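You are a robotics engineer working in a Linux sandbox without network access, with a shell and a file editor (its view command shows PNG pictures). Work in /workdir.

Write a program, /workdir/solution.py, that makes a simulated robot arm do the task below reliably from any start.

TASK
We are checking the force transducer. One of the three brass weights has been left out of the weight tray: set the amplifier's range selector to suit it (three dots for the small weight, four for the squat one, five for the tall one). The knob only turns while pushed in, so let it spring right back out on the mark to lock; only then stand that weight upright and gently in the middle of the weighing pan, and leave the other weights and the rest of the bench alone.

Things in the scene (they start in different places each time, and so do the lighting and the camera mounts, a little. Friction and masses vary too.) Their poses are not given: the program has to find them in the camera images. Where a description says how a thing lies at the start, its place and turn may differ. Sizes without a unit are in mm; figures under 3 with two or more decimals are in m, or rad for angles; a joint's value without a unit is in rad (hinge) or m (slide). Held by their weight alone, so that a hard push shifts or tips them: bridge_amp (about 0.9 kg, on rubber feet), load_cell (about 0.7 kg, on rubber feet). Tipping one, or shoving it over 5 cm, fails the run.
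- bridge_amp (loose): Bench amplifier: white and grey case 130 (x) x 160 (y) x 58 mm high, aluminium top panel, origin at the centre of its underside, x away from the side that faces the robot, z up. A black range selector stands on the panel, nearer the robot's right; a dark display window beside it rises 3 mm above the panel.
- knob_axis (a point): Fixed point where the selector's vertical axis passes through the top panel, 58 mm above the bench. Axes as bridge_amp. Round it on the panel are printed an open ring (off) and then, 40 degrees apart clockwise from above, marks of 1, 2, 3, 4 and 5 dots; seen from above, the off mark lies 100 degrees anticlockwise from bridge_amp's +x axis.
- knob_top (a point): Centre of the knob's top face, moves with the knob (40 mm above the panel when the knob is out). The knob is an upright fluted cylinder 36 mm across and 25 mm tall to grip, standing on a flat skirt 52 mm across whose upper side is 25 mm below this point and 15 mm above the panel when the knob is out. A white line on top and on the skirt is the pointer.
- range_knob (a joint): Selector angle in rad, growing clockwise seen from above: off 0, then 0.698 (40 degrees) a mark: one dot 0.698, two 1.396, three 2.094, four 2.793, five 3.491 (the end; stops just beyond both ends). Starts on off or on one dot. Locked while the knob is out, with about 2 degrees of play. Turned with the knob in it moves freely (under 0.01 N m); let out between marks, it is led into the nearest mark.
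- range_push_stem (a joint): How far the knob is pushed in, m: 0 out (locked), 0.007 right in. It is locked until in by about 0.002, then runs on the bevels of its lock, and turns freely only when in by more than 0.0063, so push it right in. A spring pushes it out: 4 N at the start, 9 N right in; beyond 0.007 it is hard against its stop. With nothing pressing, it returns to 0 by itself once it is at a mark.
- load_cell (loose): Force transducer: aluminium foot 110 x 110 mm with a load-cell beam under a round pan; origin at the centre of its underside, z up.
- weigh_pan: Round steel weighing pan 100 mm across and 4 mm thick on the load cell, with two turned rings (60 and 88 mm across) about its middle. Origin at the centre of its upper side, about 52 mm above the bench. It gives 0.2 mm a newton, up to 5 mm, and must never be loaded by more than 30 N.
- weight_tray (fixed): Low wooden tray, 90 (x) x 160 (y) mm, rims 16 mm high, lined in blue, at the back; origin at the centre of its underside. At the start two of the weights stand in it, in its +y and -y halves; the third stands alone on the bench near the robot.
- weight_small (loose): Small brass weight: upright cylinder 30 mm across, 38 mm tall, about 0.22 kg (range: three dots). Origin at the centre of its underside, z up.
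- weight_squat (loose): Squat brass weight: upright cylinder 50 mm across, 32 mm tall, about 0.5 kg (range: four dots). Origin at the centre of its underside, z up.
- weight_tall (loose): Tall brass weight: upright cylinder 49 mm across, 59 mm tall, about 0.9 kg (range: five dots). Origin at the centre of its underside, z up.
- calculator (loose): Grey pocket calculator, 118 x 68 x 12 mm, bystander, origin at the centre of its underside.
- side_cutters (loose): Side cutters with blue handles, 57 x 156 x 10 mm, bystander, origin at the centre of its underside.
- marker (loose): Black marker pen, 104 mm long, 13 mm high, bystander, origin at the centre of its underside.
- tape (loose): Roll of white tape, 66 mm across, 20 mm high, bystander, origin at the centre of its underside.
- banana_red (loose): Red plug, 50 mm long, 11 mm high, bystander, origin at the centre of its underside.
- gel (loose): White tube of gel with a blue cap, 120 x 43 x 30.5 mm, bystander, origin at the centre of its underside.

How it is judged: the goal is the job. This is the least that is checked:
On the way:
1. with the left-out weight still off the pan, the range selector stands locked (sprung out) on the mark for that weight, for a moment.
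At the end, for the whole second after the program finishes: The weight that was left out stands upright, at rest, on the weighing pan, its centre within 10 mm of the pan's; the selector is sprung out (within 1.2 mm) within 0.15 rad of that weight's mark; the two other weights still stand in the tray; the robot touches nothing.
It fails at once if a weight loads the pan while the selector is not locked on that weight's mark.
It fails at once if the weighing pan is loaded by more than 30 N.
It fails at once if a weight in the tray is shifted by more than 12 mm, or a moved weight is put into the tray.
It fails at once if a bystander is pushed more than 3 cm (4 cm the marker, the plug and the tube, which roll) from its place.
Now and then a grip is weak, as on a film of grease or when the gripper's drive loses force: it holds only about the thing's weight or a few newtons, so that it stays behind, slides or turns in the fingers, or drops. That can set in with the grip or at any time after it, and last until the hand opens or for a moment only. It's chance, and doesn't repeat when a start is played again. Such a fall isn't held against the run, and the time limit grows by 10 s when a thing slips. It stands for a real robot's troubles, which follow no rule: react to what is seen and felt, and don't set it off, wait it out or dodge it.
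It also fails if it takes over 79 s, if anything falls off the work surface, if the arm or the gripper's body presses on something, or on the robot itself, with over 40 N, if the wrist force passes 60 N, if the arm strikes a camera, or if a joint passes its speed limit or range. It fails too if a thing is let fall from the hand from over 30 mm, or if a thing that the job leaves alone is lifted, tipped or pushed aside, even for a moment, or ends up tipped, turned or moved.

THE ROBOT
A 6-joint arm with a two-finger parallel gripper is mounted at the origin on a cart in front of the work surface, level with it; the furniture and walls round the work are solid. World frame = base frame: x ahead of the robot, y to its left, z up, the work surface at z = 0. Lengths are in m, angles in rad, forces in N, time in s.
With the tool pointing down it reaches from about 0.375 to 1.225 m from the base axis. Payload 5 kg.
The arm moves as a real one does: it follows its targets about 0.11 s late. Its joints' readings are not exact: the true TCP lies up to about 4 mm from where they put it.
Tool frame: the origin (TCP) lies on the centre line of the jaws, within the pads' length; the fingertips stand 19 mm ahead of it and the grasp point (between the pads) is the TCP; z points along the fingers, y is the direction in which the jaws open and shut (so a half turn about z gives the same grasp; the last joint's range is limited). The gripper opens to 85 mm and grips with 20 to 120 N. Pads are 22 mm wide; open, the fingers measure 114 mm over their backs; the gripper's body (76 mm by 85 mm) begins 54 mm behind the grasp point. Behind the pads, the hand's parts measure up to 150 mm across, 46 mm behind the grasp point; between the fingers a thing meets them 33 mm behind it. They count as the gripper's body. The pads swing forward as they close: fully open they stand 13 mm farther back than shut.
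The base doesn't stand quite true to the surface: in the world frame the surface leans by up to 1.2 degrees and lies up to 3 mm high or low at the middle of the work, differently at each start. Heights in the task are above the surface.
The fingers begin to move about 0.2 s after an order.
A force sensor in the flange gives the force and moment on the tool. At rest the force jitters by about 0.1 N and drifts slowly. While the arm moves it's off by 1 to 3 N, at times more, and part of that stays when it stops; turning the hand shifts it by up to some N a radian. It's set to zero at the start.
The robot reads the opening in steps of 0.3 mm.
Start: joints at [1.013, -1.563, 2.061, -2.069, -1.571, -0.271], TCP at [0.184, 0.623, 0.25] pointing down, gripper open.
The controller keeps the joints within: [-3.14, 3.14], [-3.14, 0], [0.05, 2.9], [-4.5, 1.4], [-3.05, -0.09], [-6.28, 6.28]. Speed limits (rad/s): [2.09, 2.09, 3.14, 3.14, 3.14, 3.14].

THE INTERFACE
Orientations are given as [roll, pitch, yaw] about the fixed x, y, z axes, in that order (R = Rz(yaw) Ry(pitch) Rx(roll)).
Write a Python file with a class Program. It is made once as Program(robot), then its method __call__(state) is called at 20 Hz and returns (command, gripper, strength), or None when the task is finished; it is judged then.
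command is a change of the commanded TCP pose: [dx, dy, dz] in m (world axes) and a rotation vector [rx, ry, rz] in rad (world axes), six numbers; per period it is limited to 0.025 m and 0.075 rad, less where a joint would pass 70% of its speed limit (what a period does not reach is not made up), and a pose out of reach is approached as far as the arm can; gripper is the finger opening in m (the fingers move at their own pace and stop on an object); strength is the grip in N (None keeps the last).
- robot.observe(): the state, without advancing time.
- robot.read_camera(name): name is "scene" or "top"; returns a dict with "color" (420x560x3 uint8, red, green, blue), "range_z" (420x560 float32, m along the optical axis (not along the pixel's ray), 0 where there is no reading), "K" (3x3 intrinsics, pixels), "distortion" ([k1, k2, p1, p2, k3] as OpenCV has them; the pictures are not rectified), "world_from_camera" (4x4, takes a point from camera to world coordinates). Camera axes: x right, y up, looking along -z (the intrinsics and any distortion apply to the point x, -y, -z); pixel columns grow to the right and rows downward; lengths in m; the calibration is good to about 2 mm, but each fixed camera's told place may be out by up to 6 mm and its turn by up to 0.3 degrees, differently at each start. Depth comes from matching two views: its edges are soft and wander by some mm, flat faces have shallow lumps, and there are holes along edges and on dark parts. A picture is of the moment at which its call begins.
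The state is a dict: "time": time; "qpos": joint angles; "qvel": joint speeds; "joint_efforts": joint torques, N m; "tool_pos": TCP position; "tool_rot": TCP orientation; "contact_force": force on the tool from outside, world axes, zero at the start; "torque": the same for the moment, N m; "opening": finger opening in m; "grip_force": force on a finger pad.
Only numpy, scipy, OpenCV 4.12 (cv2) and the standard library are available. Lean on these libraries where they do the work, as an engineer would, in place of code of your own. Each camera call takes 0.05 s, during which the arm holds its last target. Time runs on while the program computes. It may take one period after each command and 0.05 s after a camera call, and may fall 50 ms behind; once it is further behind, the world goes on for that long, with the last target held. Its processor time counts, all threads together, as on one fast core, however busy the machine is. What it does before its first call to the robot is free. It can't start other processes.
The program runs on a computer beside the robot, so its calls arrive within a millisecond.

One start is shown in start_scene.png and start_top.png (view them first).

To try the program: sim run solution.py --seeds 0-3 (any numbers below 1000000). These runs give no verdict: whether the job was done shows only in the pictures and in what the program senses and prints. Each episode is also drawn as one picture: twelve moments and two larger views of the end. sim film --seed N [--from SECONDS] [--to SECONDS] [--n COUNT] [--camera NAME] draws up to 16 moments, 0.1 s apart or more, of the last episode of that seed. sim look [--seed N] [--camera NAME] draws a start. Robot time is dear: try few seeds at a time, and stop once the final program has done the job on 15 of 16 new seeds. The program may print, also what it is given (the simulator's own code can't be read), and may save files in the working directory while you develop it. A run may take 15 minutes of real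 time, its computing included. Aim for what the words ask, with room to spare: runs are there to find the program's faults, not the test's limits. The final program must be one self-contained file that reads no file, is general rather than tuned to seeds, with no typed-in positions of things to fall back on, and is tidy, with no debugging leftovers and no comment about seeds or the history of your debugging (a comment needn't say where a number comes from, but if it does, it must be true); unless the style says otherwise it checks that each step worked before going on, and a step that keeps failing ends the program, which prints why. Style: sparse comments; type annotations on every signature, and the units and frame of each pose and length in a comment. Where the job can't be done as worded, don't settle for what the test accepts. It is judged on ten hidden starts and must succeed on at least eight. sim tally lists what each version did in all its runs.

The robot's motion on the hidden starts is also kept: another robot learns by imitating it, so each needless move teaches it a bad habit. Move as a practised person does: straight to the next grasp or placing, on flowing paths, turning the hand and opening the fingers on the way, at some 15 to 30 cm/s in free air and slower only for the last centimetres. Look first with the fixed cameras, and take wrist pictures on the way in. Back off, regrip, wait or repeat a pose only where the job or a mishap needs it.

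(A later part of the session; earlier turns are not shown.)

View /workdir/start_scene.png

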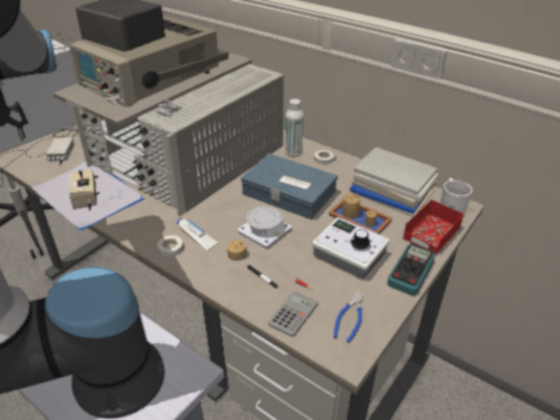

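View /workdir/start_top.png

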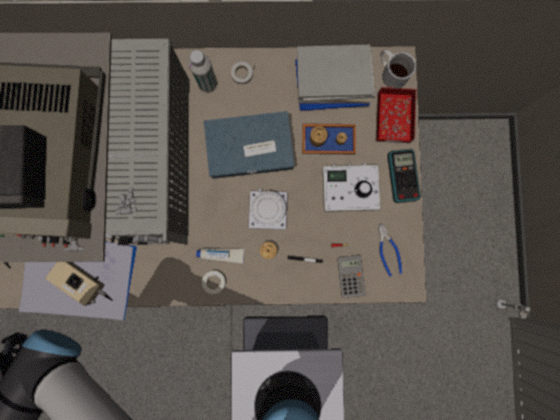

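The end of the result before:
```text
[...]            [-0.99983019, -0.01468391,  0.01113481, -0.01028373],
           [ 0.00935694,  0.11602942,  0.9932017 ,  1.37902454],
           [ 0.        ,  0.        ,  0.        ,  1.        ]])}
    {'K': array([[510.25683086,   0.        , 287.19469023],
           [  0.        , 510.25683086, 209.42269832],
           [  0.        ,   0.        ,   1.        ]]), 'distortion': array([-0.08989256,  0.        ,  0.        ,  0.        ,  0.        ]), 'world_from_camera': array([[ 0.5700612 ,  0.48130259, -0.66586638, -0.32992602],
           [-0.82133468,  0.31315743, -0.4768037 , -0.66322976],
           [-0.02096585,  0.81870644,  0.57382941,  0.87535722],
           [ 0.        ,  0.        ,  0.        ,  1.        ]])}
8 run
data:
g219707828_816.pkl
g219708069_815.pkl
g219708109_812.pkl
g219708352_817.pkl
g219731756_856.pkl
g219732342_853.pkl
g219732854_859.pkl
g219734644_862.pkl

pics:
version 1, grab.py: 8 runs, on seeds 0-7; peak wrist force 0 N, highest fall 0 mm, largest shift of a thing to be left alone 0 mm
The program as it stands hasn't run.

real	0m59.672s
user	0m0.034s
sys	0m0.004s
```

```bash
cd /workdir/data; i=0; for p in 812 815 816 817 853 856 859 862; do mv g*_$p.pkl s$i.pkl; i=$((i+1)); done; cd ..
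cat > v.py <<'E'
import pickle,cv2,numpy as np
T=[];S=[]
for i in range(8):
    d=pickle.load(open(f'data/s{i}.pkl','rb'))
    t=np.mean([f['color'] for f in d['top']],0).astype('u1')[80:320,170:450,::-1]
    s=np.mean([f['color'] for f in d['scene']],0).astype('u1')[130:370,170:450,::-1]
    T.append(cv2.resize(t,None,fx=1.75,fy=1.75,interpolation=cv2.INTER_CUBIC));S.append(cv2.resize(s,None,fx=1.75,fy=1.75,interpolation=cv2.INTER_CUBIC))
cv2.imwrite('t.png',np.vstack([np.hstack(T[:4]),np.hstack(T[4:])]))
cv2.imwrite('s.png',np.vstack([np.hstack(S[:4]),np.hstack(S[4:])]))
E
python3 v.py
```

View /workdir/t.png

View /workdir/s.png

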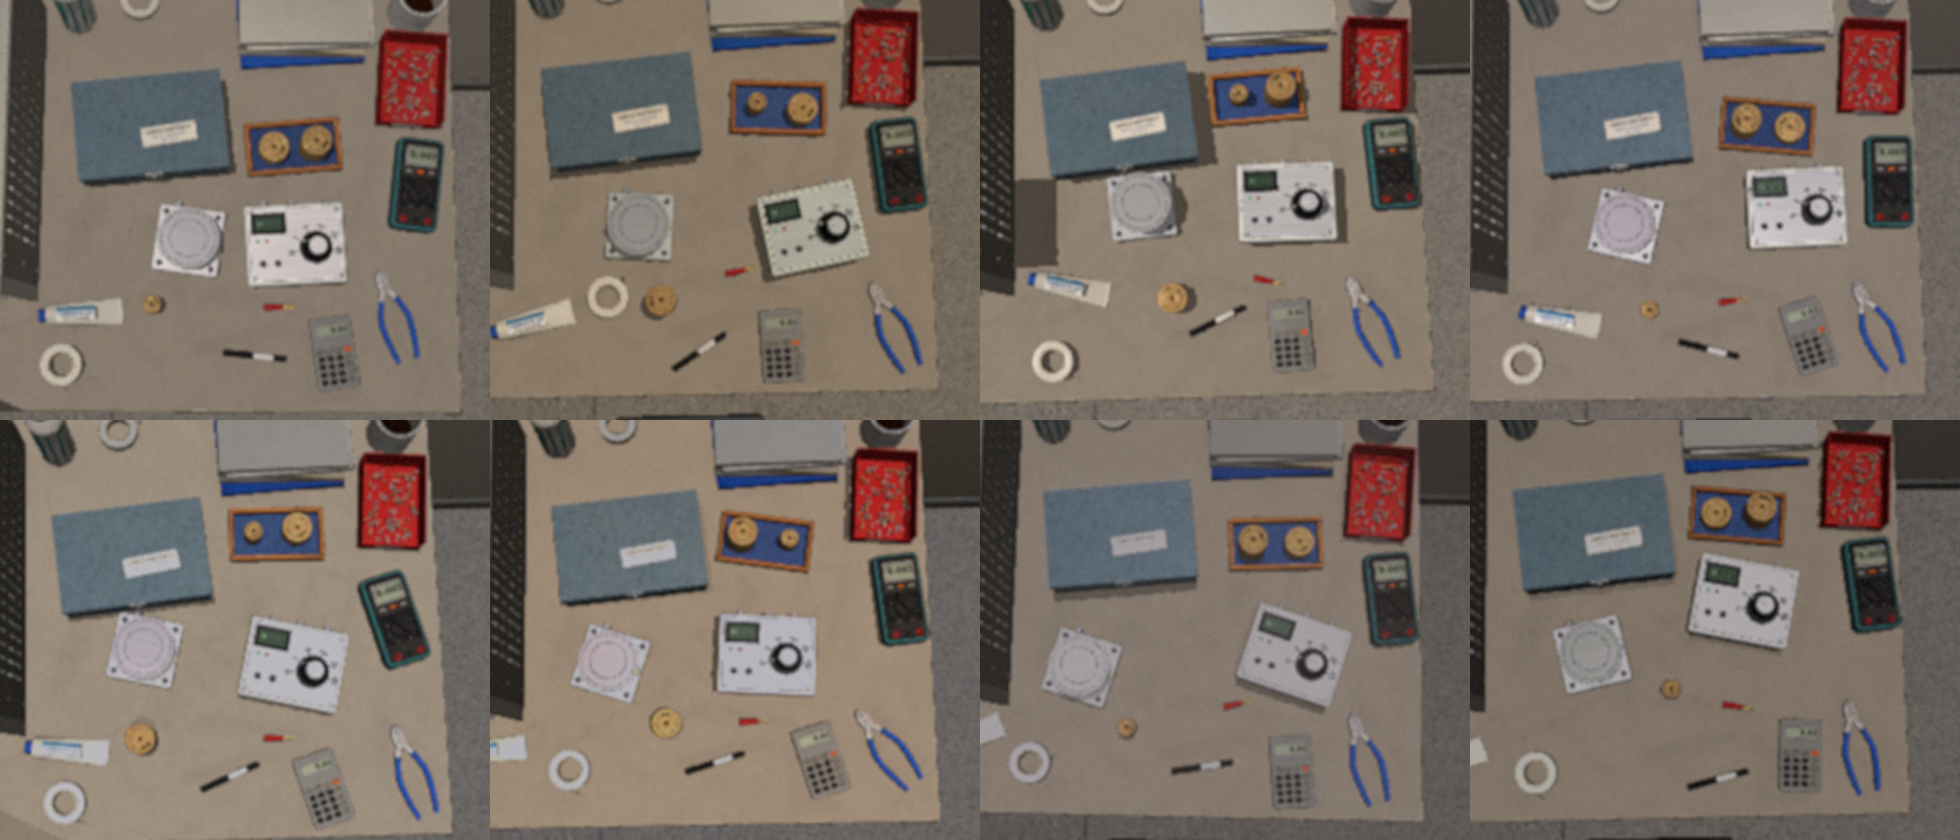

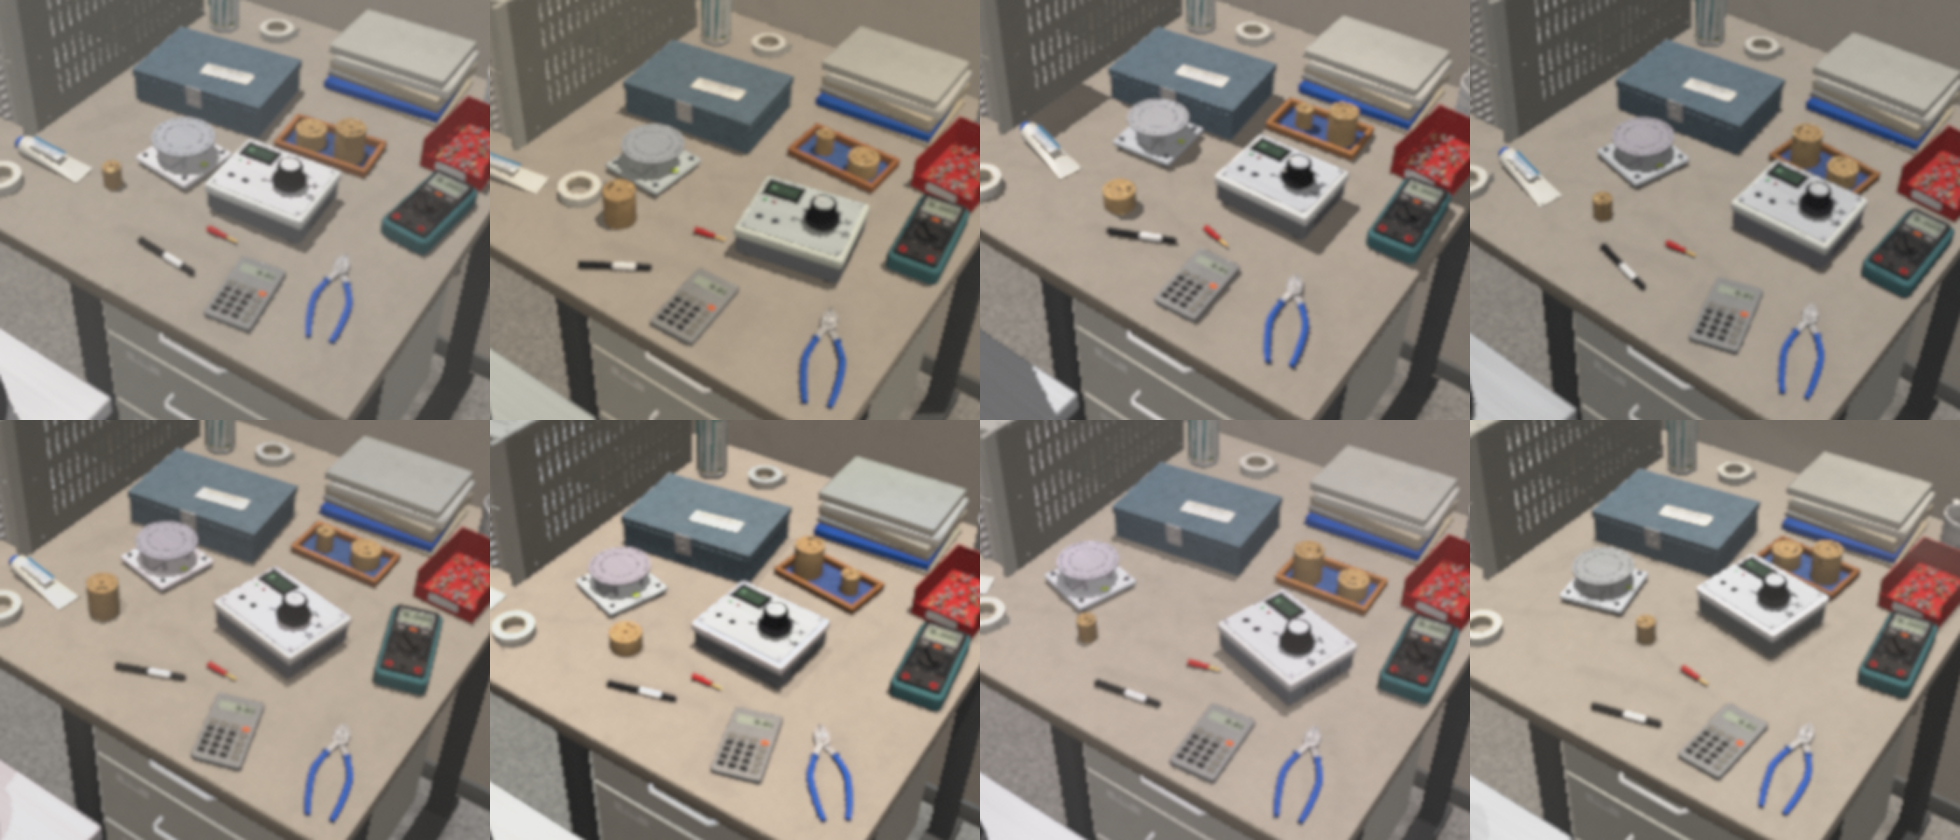

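```bash
cd /workdir; cat > v2.py <<'E'
import pickle,cv2,numpy as np
def cloud(f,z):
    h,w=z.shape
    uv=np.stack(np.meshgrid(np.arange(w),np.arange(h)),-1).reshape(-1,1,2).astype('f4')
    n=cv2.undistortPoints(uv,f['K'],f['distortion']).reshape(h,w,2)
    p=np.dstack([n[...,0]*z,-n[...,1]*z,-z])
    T=f['world_from_camera'];return p@T[:3,:3].T+T[:3,3]
if __name__=='__main__':
  A=[];B=[];H=[]
  kt=[(318,245),(343,226),(328,202),(348,207),(314,250),(297,237),(333,243),(295,185)]
  ks=[(290,175),(333,213),(318,175),(347,203),(294,190),(286,200),(317,215),(306,172)]
  for i in range(8):
    d=pickle.load(open(f'data/s{i}.pkl','rb'))
    for c,k,o,L in(('top',kt,(170,80),A),('scene',ks,(170,130),B)):
        t=np.mean([f['color'] for f in d[c]],0).astype('u1')[...,::-1]
        x,y=int(k[i][0]/1.75+o[0]),int(k[i][1]/1.75+o[1])
        L.append(cv2.resize(t[y-24:y+24,x-24:x+24],None,fx=10,fy=10,interpolation=cv2.INTER_CUBIC))
    f=d['top'][0];P=cloud(f,f['range_z']);h=P[80:320,170:450,2]
    im=cv2.applyColorMap(np.clip((h+.02)/.13*255,0,255).astype('u1'),cv2.COLORMAP_TURBO);im[f['range_z'][80:320,170:450]==0]=0
    H.append(cv2.resize(im,None,fx=1.75,fy=1.75,interpolation=0))
    z=np.array([f['range_z'] for f in d['top']]);print(np.median(z.std(0)[200:280,200:400]), np.array([f['color'] for f in d['top']]).std(0).mean())
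  g=lambda T:np.vstack([np.hstack(T[:4]),np.hstack(T[4:])])
  cv2.imwrite('t.png',g(A));cv2.imwrite('s.png',g(B));cv2.imwrite('h.png',g(H))
E
python3 v2.py
```

View /workdir/t.png

View /workdir/s.png

View /workdir/h.png

```text
0.0025857445 2.152843319952309
0.0025411467 2.2182978036370637
0.002609271 2.2115958233757516
0.0025858595 2.1895864672796983
0.0025879429 2.2448287607158477
0.0026410113 2.307906128802635
0.0026080126 2.3215850415584924
0.0025198148 2.385179444842202
```

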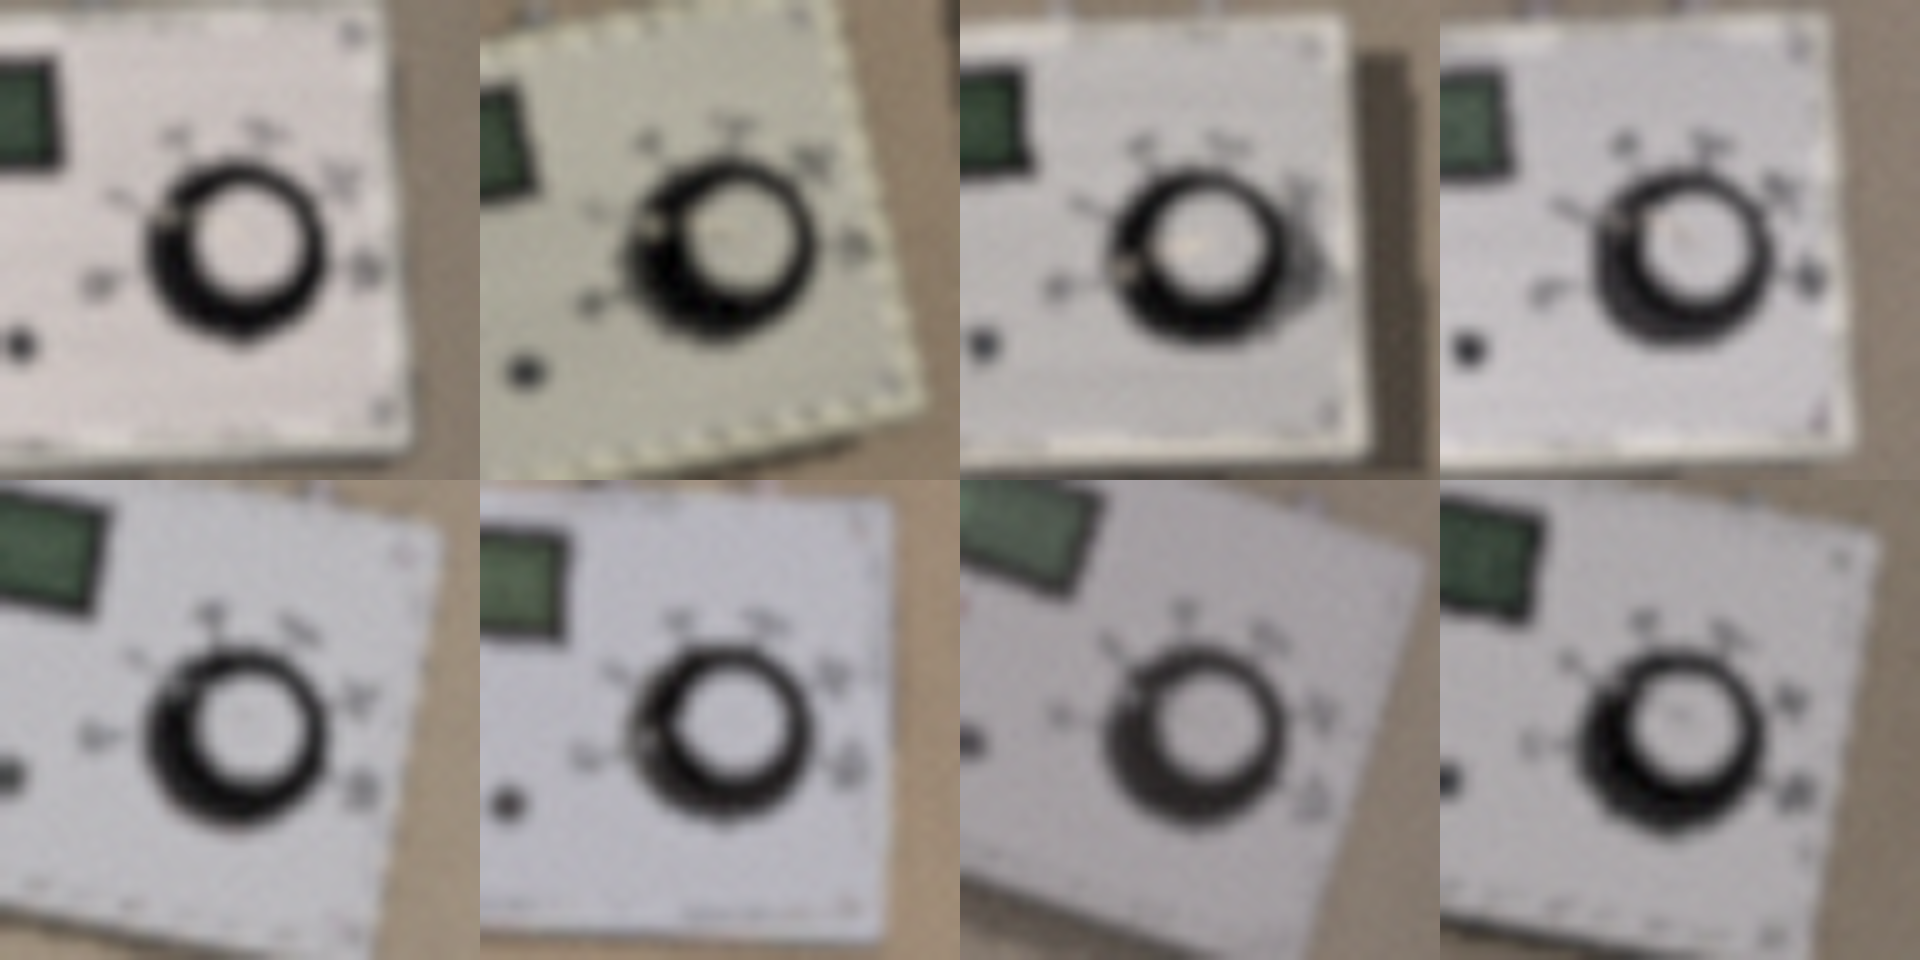

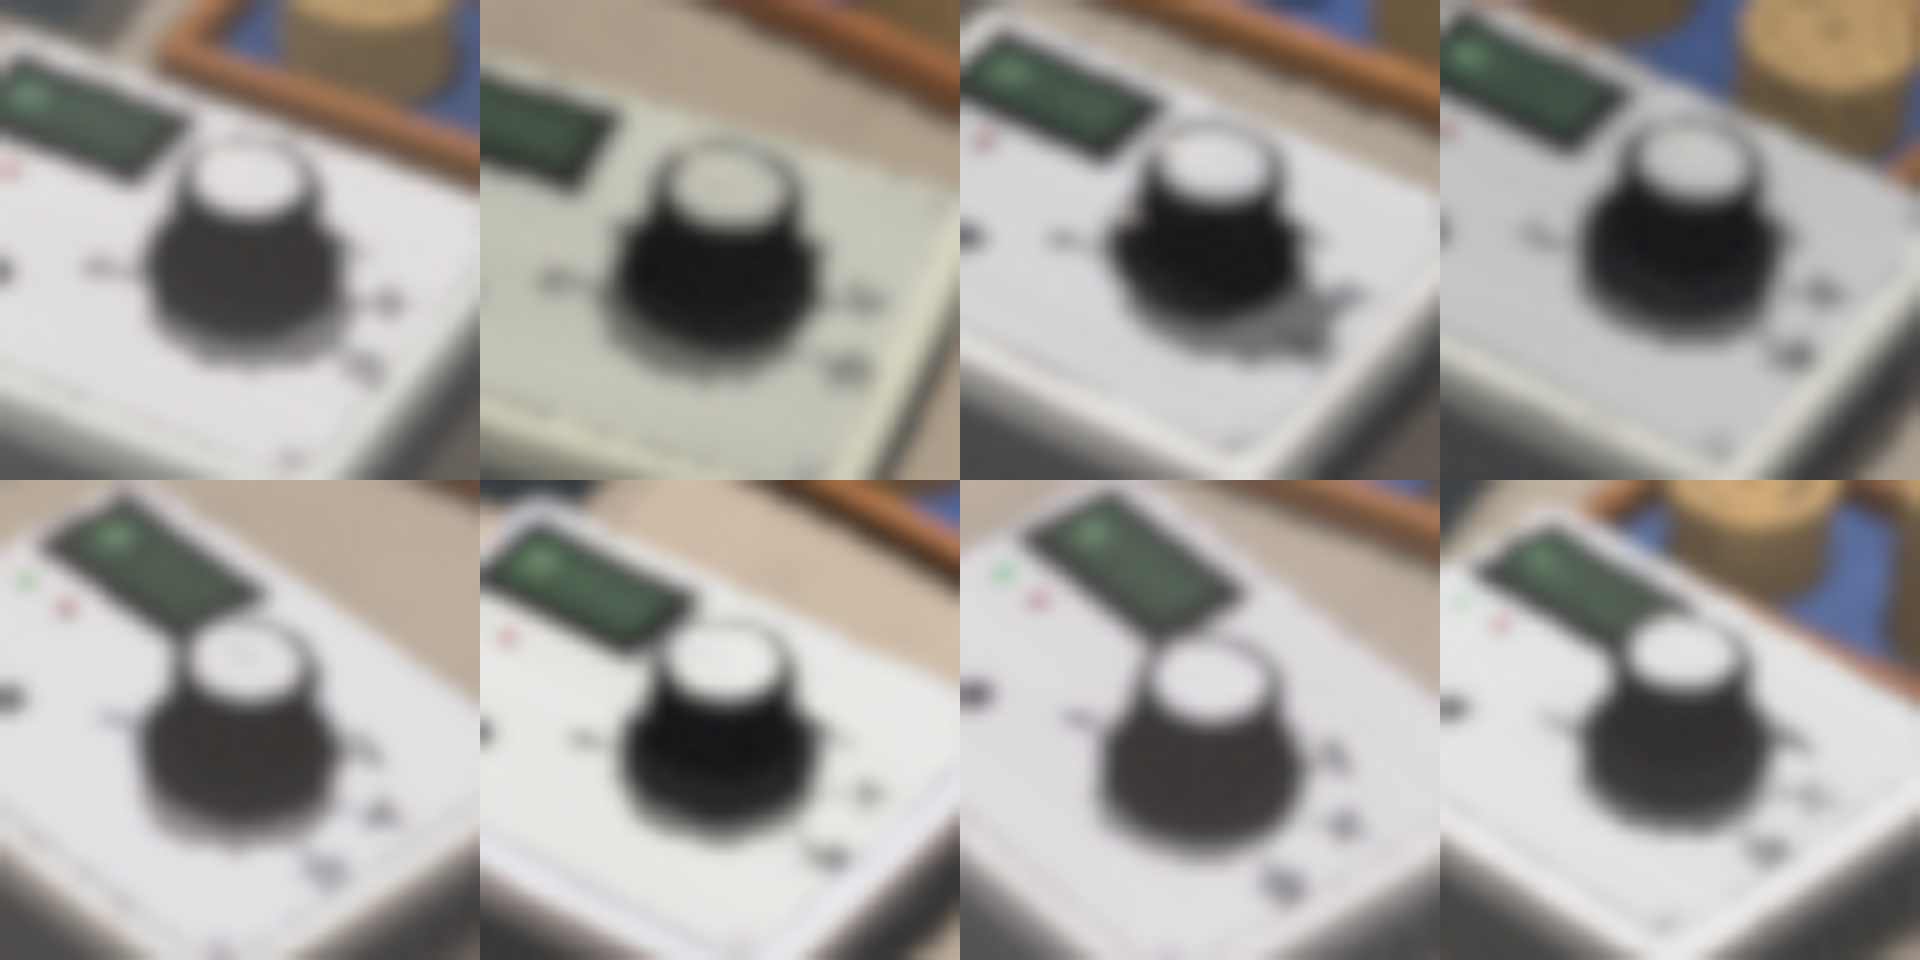

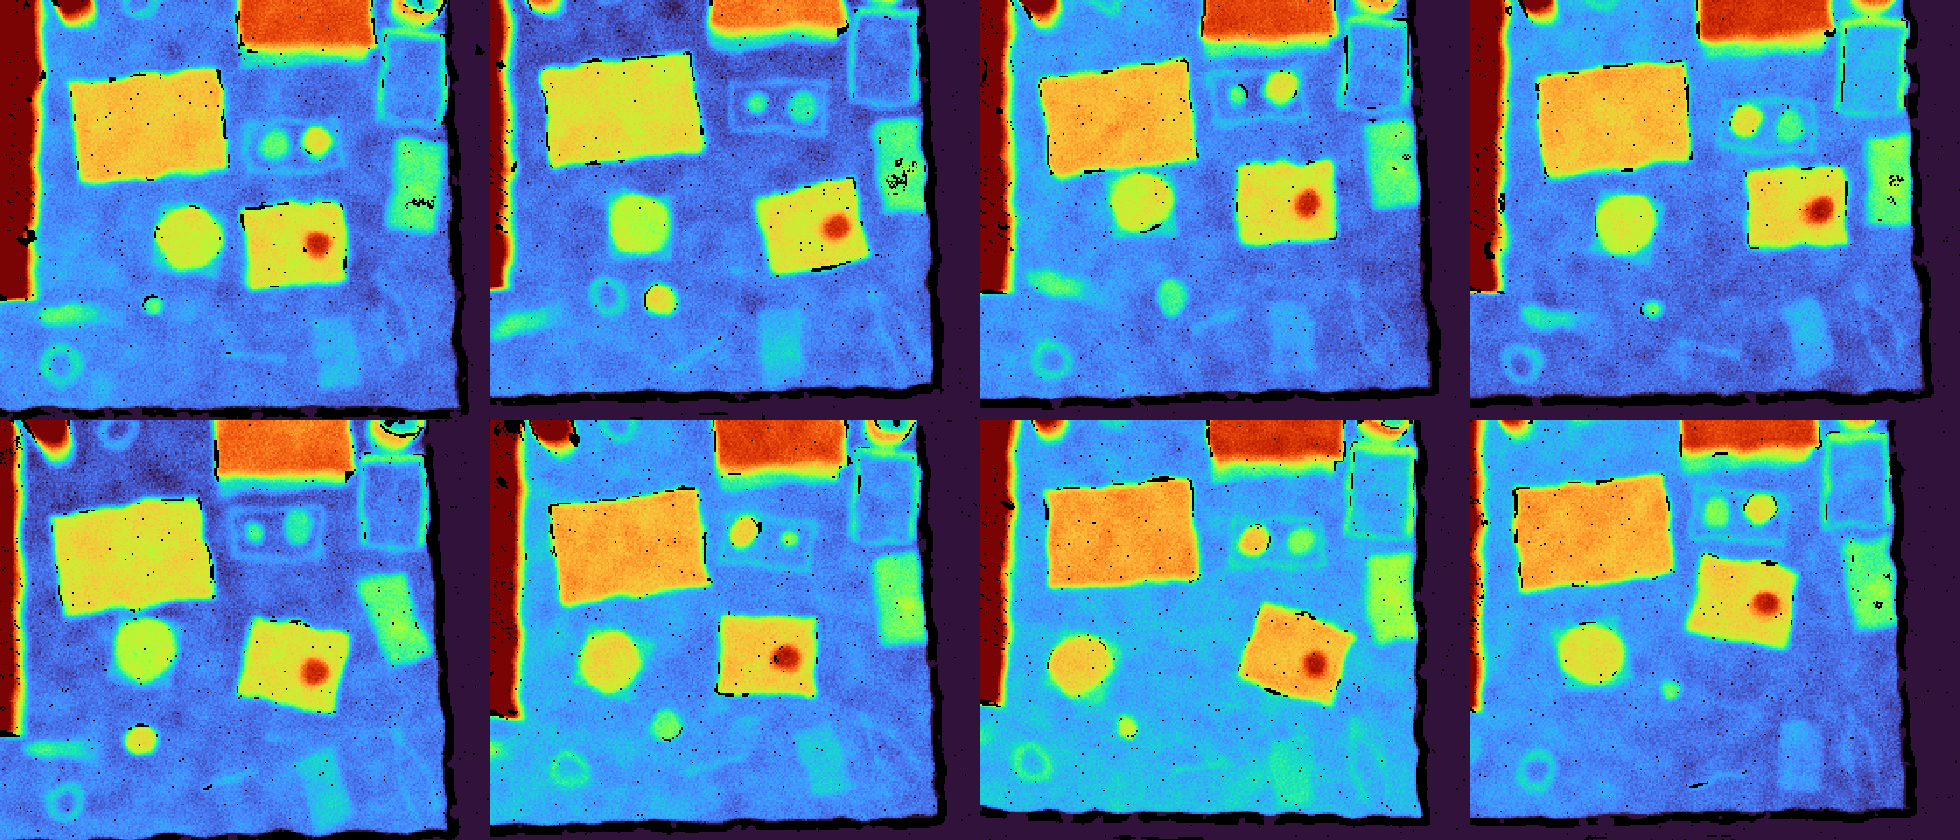

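```bash
cd /workdir; cat > percep.py <<'E'
from __future__ import annotations

from collections.abc import Generator
from dataclasses import dataclass
from typing import Any

import cv2
import numpy as np
from scipy import ndimage
from scipy.spatial.transform import Rotation

Array = np.ndarray

# Heights above the bench and radii, m.
PANEL_H, SKIRT_H, KNOB_H, PAN_H = 0.058, 0.073, 0.098, 0.052
KNOB_R, CAP_R, PAN_R = 0.018, 0.0155, 0.050
CELL = 0.002  # side of a cell of the height map, m
MAP_X, MAP_Y = (0.30, 1.15), (-0.55, 0.55)  # mapped part of the arm's reach, m, world


class View:
    """The mean of a few frames of one fixed camera."""

    def __init__(self, frames: list[dict[str, Array]]) -> None:
        self.color = np.mean([f["color"] for f in frames], axis=0, dtype=np.float32)
        depths = np.array([f["range_z"] for f in frames])
        self.depth = depths.sum(0) / np.maximum((depths > 0).sum(0), 1)
        self.K, self.distortion = frames[0]["K"], frames[0]["distortion"]
        pose = frames[0]["world_from_camera"]
        self.R, self.origin = pose[:3, :3] * [1, -1, -1], pose[:3, 3]  # OpenCV's camera axes in world; m, world

    def cloud(self) -> tuple[Array, Array]:
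        v, u = np.nonzero(self.depth)
        rays = cv2.undistortPoints(np.c_[u, v].astype(np.float32)[:, None], self.K, self.distortion)[:, 0]
        z = self.depth[v, u, None]
        return np.c_[rays * z, z] @ self.R.T + self.origin, self.color[v, u]

    def sample(self, points: Array) -> Array:
        local = (points - self.origin) @ self.R
        n = local[..., :2] / local[..., 2:]
        r2 = (n * n).sum(-1, keepdims=True)
        k1, k2, _, _, k3 = self.distortion
        uv = n * (1 + r2 * (k1 + r2 * (k2 + r2 * k3))) * np.diag(self.K)[:2] + self.K[:2, 2]
        return cv2.remap(self.color, uv.astype(np.float32), None, cv2.INTER_CUBIC, borderMode=cv2.BORDER_REPLICATE)

def fit_plane(p):
    p=p[(p[:,0]>MAP_X[0])&(p[:,0]<MAP_X[1])&(abs(p[:,1])<MAP_Y[1])&(abs(p[:,2])<.03)][::5]
    A=np.c_[p[:,:2],np.ones(len(p))]
    c=np.array([0,0,np.median(p[:,2])])
    for tol in (.015,.008,.005,.004,.004):
        k=abs(p[:,2]-A@c)<tol
        c=np.linalg.lstsq(A[k],p[k,2],rcond=None)[0]
    return c
def on(c,xy,h):
    n=np.r_[-c[:2],1];n/=np.linalg.norm(n)
    return np.concatenate([xy,(xy@c[:2]+c[2])[...,None]],-1)+h*n
def hmap(p,col,c):
    n=np.r_[-c[:2],1];n/=np.linalg.norm(n)
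    h=(p@n-c[2]*n[2]); xy=p[:,:2]-h[:,None]*n[:2]
    ij=np.round((xy-[MAP_X[0],MAP_Y[0]])/CELL).astype(int)
    sh=(int((MAP_X[1]-MAP_X[0])/CELL),int((MAP_Y[1]-MAP_Y[0])/CELL))
    k=np.nonzero((ij>=0).all(1)&(ij<sh).all(1)&(h>-.02))[0];k=k[np.argsort(h[k])]
    idx=np.full(sh,-1);idx[ij[k,0],ij[k,1]]=k
    idx=idx[tuple(ndimage.distance_transform_edt(idx<0,return_distances=False,return_indices=True))]
    return h[idx].astype('f4'),col[idx]
def disc(r0,r1,R=None):
    n=int(np.ceil((R or r1)/CELL));d=np.hypot(*np.mgrid[-n:n+1,-n:n+1])*CELL
    k=((d>=r0)&(d<=r1)).astype('f4');return k/k.sum()
def share(m,r0,r1): return cv2.filter2D(m.astype('f4'),-1,disc(r0,r1))
def peak(s):
    ij=np.unravel_index(s.argmax(),s.shape);return np.array(ij)*CELL+[MAP_X[0],MAP_Y[0]],s.max()
def ortho(v,c,xy,h,half,step=.0005):
    g=np.arange(-half,half+1e-9,step)
    X,Y=np.meshgrid(-g,-g,indexing='ij')
    return v.sample(on(c,np.dstack([X,Y])+xy,h))
if __name__=='__main__':
  import pickle,time
  rows=[]
  for i in range(8):
    d=pickle.load(open(f'data/s{i}.pkl','rb'));t=time.time()
    T,S=View(d['top']),View(d['scene'])
    p,col=T.cloud();c=fit_plane(p);H,C=hmap(p,col,c)
    cs=fit_plane(S.cloud()[0])
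    knob,ks=peak(share(abs(H-.095)<.012,0,.012)*share(abs(H-.06)<.01,.03,.038)*share(C.mean(2)<80,.017,.025))
    sat=(C.max(2)-C.min(2))/C.max(2).clip(1)
    pan,ps=peak(share((abs(H-.052)<.008)&(sat<.2),0,.044)*share(H<.04,.058,.066))
    brass=(C[...,0]-C[...,2])/C[...,0].clip(1)
    w,ws=peak(share((brass>.42)&(C[...,1]>.62*C[...,0])&(H>.02),0,.012)*share(H<.008,.036,.042))
    print(i,time.time()-t,np.degrees(c[:2]).round(2),np.degrees(cs[:2]).round(2),on(c,knob,0)[2].round(4),on(cs,knob,0)[2].round(4),knob,ks,pan,ps,w,ws)
    ij=np.round((w-[MAP_X[0],MAP_Y[0]])/CELL).astype(int);wh=np.median(H[ij[0]-4:ij[0]+5,ij[1]-4:ij[1]+5]);print(wh,C[ij[0]-4:ij[0]+5,ij[1]-4:ij[1]+5].mean((0,1)),C[ij[0]+20,ij[1]], H[ij[0]-50:,:][:,:int((.25-MAP_Y[0])/CELL)].max())
    rows.append(np.vstack([ortho(T,c,pan,.052,.075,.000625),ortho(S,cs,pan,.052,.075,.000625),ortho(T,c,w,wh,.045,.000375),ortho(S,cs,w,wh,.045,.000375),ortho(S,cs,knob,.098,.045,.000375)]))
  cv2.imwrite('t.png',np.hstack(rows)[...,::-1].clip(0,255).astype('u1'))
  cv2.imwrite('h.png',cv2.applyColorMap((H[::-1,::-1]/.5*255).clip(0,255).astype('u1'),cv2.COLORMAP_TURBO))
E
python3 percep.py
```

View /workdir/t.png

View /workdir/h.png

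```text
0 0.872800350189209 [-0.06  0.62] [0.09 0.96] -0.0008 0.0032 [ 0.55  -0.166] 0.7310606 [0.566 0.038] 0.9993408 [0.458 0.094] 0.9734513
0.032417938 [141.35185 111.68827  73.62037] [133.25 120.75 106.5 ] 0.40963015
1 0.6290638446807861 [-0.95  0.07] [-0.65  0.14] -0.0015 0.0021 [ 0.542 -0.224] 0.8162879 [0.558 0.086] 0.9874753 [0.432 0.052] 1.0
0.058190115 [143.23148  108.75617   65.638885] [134.5  117.25  98.75] 0.25003833
2 0.5565042495727539 [0.36 0.9 ] [0.65 1.1 ] -0.0011 -0.0065 [ 0.596 -0.2  ] 0.844697 [0.61  0.072] 0.9541859 [0.454 0.026] 0.99456525
0.02985943 [165.96297  128.8642    82.179016] [141.75 127.75 113.  ] 0.39087585
3 0.537280797958374 [1.07 0.18] [1.37 0.23] -0.0003 -0.0039 [ 0.586 -0.23 ] 0.65909094 [0.568 0.08 ] 0.99077123 [0.43 0.04] 0.9292035
0.03332296 [144.17902  112.888885  74.93827 ] [135.   121.   110.25] 0.3907908
4 0.5365848541259766 [-0.85 -0.23] [-0.5  -0.14] -0.0007 0.0049 [ 0.54 -0.18] 0.7234849 [0.59  0.086] 0.99221444 [0.44  0.098] 1.0
0.056511074 [169.56172 132.41975  84.50309] [145.5  132.25 117.  ] 0.4240192
5 0.5455224514007568 [-0.07  0.95] [0.16 0.92] 0.0033 -0.0039 [ 0.548 -0.15 ] 0.7462121 [0.552 0.138] 0.98813444 [0.446 0.048] 1.0
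0.029689247 [168.25     136.28703   84.358025] [154.25 135.25 117.5 ] 0.41521177
6 0.5489118099212646 [-0.66  0.09] [-0.37  0.24] 0.0104 0.0078 [ 0.536 -0.216] 0.70206493 [0.53  0.162] 0.97495055 [ 0.756 -0.198] 0.82079643
0.029947883 [155.60185 124.75617  84.53086] [137.75 107.5   86.  ] 0.39692745
7 0.5975155830383301 [0.85 0.97] [0.73 1.04] 0.001 0.0003 [ 0.618 -0.164] 0.7298228 [0.552 0.108] 0.9973632 [ 0.494 -0.018] 1.0
0.03208978 [131.63272  102.22531   65.762344] [126.   113.75 101.  ] 0.24804503
```

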